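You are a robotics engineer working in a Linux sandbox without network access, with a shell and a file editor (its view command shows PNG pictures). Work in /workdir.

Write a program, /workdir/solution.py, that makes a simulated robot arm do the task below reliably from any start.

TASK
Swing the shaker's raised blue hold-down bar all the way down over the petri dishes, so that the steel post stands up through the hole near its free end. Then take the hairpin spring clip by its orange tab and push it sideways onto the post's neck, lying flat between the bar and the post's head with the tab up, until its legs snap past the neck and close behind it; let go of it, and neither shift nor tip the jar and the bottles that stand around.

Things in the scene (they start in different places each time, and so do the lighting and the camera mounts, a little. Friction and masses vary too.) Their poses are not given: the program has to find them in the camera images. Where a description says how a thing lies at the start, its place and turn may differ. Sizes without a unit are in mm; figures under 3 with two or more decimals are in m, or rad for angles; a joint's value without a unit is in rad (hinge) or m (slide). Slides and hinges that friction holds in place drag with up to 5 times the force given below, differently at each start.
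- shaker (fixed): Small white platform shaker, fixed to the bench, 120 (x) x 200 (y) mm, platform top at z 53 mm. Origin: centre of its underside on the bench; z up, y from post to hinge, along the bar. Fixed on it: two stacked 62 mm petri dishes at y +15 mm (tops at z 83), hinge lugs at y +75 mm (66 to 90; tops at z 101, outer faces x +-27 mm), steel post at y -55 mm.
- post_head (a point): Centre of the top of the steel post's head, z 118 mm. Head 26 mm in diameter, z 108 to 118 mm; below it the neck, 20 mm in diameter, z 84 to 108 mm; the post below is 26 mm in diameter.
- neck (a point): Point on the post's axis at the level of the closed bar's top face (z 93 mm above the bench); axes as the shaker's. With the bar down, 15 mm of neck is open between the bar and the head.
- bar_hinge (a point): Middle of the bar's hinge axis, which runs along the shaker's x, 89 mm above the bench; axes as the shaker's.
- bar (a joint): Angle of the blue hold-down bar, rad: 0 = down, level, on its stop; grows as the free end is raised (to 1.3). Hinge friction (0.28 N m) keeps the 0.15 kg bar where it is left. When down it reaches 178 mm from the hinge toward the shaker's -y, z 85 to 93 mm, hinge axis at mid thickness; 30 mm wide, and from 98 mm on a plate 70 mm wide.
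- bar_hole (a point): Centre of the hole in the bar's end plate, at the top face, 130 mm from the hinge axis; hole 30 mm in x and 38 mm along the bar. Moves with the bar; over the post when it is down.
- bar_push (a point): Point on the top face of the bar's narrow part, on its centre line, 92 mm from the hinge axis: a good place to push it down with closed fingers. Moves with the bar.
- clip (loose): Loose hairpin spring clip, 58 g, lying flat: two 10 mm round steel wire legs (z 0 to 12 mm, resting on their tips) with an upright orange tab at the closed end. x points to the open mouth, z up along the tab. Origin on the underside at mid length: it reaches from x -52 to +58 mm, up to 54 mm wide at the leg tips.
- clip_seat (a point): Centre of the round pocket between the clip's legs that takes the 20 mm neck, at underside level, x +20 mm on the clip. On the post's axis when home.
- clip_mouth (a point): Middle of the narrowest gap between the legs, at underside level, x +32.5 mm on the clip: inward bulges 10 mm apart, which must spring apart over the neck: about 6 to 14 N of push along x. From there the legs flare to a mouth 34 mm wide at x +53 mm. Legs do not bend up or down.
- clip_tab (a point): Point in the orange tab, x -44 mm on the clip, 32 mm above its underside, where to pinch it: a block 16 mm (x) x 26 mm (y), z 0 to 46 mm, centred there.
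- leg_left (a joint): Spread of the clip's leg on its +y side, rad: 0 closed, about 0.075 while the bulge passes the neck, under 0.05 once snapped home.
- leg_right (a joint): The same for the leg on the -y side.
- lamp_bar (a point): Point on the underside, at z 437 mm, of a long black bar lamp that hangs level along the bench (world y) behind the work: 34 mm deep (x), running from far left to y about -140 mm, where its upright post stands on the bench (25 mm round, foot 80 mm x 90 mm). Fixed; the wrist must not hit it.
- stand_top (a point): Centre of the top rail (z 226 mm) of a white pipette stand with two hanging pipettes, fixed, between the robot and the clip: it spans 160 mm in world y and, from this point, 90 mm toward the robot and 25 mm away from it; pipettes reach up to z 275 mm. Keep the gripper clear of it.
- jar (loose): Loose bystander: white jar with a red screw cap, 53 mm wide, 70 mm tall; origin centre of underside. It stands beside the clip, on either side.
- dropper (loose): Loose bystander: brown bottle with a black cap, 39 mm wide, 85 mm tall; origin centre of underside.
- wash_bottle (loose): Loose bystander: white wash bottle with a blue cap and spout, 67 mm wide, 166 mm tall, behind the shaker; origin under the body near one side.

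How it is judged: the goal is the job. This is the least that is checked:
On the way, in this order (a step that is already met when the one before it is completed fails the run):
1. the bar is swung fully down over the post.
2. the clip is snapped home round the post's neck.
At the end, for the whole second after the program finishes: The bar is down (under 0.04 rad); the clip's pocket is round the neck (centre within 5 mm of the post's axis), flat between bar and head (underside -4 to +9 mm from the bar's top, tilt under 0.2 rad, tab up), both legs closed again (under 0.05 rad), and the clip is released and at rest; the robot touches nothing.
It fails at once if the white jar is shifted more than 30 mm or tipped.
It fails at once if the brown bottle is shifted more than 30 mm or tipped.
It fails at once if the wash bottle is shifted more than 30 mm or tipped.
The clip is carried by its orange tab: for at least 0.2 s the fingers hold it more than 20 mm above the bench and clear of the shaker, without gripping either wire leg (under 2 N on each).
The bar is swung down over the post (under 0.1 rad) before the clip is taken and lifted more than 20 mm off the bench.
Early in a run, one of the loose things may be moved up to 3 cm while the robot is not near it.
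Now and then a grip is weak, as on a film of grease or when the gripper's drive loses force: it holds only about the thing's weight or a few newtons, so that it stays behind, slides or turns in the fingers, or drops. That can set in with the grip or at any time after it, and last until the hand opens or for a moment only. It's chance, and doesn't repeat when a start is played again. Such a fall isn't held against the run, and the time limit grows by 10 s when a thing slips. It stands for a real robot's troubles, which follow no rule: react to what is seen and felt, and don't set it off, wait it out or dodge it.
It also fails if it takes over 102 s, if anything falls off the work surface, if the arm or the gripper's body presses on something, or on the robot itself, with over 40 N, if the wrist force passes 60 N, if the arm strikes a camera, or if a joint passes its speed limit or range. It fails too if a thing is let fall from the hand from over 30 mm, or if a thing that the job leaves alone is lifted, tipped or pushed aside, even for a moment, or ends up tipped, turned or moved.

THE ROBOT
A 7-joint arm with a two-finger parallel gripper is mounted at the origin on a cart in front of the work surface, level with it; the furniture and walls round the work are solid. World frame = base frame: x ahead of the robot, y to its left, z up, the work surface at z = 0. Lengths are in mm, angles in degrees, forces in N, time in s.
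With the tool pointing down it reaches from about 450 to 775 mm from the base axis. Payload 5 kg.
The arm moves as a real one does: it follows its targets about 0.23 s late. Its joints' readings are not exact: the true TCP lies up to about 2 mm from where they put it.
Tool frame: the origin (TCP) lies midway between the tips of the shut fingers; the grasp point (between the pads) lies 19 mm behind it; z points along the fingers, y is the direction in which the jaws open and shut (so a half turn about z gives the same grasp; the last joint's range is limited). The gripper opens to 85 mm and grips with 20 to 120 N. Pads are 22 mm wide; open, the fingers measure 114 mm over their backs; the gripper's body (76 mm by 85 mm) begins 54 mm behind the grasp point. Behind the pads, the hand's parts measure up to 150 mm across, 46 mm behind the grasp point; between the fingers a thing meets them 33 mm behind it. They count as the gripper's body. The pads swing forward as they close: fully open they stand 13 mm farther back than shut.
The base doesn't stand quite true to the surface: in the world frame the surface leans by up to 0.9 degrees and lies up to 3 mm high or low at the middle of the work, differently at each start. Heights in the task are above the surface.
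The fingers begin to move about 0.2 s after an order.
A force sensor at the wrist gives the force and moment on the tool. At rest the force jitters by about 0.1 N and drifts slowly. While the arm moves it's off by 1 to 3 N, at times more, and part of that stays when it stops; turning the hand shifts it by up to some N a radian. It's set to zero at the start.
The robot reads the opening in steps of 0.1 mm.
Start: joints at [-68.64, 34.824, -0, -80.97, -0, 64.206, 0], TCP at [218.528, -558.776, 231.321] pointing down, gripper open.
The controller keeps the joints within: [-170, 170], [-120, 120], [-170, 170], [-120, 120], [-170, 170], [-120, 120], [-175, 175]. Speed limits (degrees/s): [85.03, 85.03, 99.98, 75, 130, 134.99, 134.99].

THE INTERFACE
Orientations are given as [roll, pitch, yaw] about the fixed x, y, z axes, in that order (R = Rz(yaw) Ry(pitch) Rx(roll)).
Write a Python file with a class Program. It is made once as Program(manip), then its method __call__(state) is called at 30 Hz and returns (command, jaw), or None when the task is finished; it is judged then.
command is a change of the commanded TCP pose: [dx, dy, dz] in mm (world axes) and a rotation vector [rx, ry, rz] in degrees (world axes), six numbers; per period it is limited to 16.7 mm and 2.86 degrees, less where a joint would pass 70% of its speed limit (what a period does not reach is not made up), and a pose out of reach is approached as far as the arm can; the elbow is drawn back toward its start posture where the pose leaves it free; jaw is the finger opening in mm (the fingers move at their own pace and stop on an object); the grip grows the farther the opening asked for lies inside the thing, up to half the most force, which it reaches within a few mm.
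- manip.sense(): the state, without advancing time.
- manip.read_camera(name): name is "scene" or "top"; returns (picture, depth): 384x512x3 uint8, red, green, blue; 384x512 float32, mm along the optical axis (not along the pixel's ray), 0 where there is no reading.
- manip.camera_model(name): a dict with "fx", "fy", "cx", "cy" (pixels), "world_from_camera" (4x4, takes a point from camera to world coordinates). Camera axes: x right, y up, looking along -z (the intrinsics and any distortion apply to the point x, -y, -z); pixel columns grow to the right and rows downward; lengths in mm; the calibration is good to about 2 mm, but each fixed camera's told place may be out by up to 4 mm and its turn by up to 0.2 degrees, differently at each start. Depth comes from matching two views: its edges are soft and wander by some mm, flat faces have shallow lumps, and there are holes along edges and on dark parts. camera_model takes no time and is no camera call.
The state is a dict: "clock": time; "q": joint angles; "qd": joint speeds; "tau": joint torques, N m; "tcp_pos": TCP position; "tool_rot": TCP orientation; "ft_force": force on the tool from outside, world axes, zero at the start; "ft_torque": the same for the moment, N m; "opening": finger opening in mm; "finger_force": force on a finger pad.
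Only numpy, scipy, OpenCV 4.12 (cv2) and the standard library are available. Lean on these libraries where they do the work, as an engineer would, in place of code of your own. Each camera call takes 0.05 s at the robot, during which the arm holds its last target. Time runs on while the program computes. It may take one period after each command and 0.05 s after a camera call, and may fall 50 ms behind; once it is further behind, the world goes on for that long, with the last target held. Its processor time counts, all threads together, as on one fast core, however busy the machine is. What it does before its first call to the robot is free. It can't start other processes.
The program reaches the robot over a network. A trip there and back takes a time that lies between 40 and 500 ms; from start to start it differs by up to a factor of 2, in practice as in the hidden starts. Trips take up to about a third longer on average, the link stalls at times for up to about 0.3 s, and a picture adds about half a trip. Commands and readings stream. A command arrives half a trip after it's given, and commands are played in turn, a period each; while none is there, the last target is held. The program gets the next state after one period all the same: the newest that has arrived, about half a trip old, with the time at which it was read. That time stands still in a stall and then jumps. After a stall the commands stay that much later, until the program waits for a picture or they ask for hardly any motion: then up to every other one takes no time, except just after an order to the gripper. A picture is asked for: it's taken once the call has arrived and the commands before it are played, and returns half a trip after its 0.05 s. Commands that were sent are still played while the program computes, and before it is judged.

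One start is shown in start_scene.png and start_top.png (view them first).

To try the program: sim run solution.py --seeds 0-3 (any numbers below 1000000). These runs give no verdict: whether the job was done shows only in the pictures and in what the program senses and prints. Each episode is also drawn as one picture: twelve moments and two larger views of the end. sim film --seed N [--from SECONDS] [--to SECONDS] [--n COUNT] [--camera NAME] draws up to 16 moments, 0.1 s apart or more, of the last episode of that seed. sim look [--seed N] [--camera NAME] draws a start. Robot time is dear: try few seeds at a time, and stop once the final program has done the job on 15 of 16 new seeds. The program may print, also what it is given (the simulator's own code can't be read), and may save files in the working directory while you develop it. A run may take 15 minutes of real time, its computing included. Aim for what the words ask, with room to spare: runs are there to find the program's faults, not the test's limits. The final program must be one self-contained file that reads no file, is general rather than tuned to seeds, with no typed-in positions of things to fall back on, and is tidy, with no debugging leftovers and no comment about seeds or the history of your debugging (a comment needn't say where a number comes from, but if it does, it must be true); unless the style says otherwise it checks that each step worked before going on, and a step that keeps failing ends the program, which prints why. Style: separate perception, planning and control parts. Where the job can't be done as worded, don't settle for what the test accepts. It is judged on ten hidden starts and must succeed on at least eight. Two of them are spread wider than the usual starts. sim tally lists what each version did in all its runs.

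```bash
cd /workdir; ls -la; sim --help; nproc; python3 -c "import numpy, scipy, cv2; print(numpy.__version__, scipy.__version__, cv2.__version__)"
```

View /workdir/start_scene.png

View /workdir/start_top.png

```text
total 420
drwxr-xr-x  3 agent agent   4096 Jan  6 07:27 .
drwxr-xr-x 23 root  root    4096 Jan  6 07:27 ..
drwxr-xr-x  2 agent agent   4096 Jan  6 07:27 pics
-rw-r--r--  1 agent agent 200437 Jan  1  1970 start_scene.png
-rw-r--r--  1 agent agent 216954 Jan  1  1970 start_top.png
usage: sim [-h] {run,look,film,tally} ...

positional arguments:
  {run,look,film,tally}

options:
  -h, --help            show this help message and exit
4
2.3.5 1.16.1 4.12.0
```

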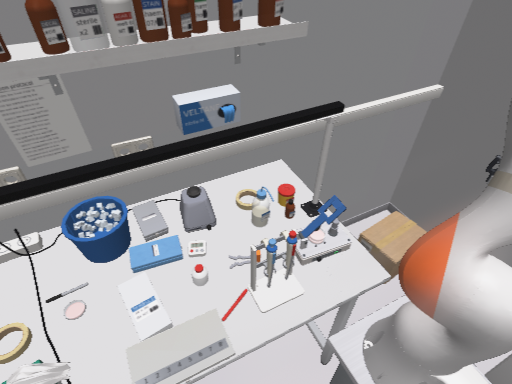

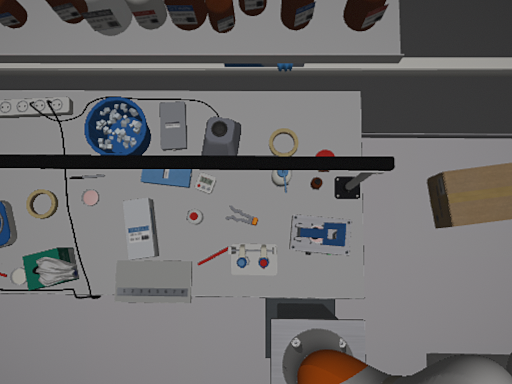

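```bash
cd /workdir; for c in run look film tally; do sim $c --help; done; ls pics; python3 -c "
import cv2
a=cv2.imread('start_top.png')[140:300,170:400];b=cv2.imread('start_scene.png')[160:320,170:400]
cv2.imwrite('z.png',cv2.resize(cv2.vconcat([a,b]),None,fx=4.5,fy=4.5,interpolation=cv2.INTER_CUBIC))"; python3 -c "import matplotlib; print(matplotlib.__version__)"
```

View /workdir/z.png

```text
usage: sim run [-h] [--seeds SEEDS] [--film] program

positional arguments:
  program

options:
  -h, --help     show this help message and exit
  --seeds SEEDS
  --film
usage: sim look [-h] [--seed SEED] [--camera CAMERA]

options:
  -h, --help       show this help message and exit
  --seed SEED
  --camera CAMERA
usage: sim film [-h] [--seed SEED] [--from START] [--to STOP] [--n N]
                [--camera CAMERA]

options:
  -h, --help       show this help message and exit
  --seed SEED
  --from START
  --to STOP
  --n N
  --camera CAMERA
usage: sim tally [-h] [program]

positional arguments:
  program

options:
  -h, --help  show this help message and exit
Traceback (most recent call last):
  File "<string>", line 1, in <module>
    import matplotlib; print(matplotlib.__version__)
    ^^^^^^^^^^^^^^^^^
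ModuleNotFoundError: No module named 'matplotlib'
```

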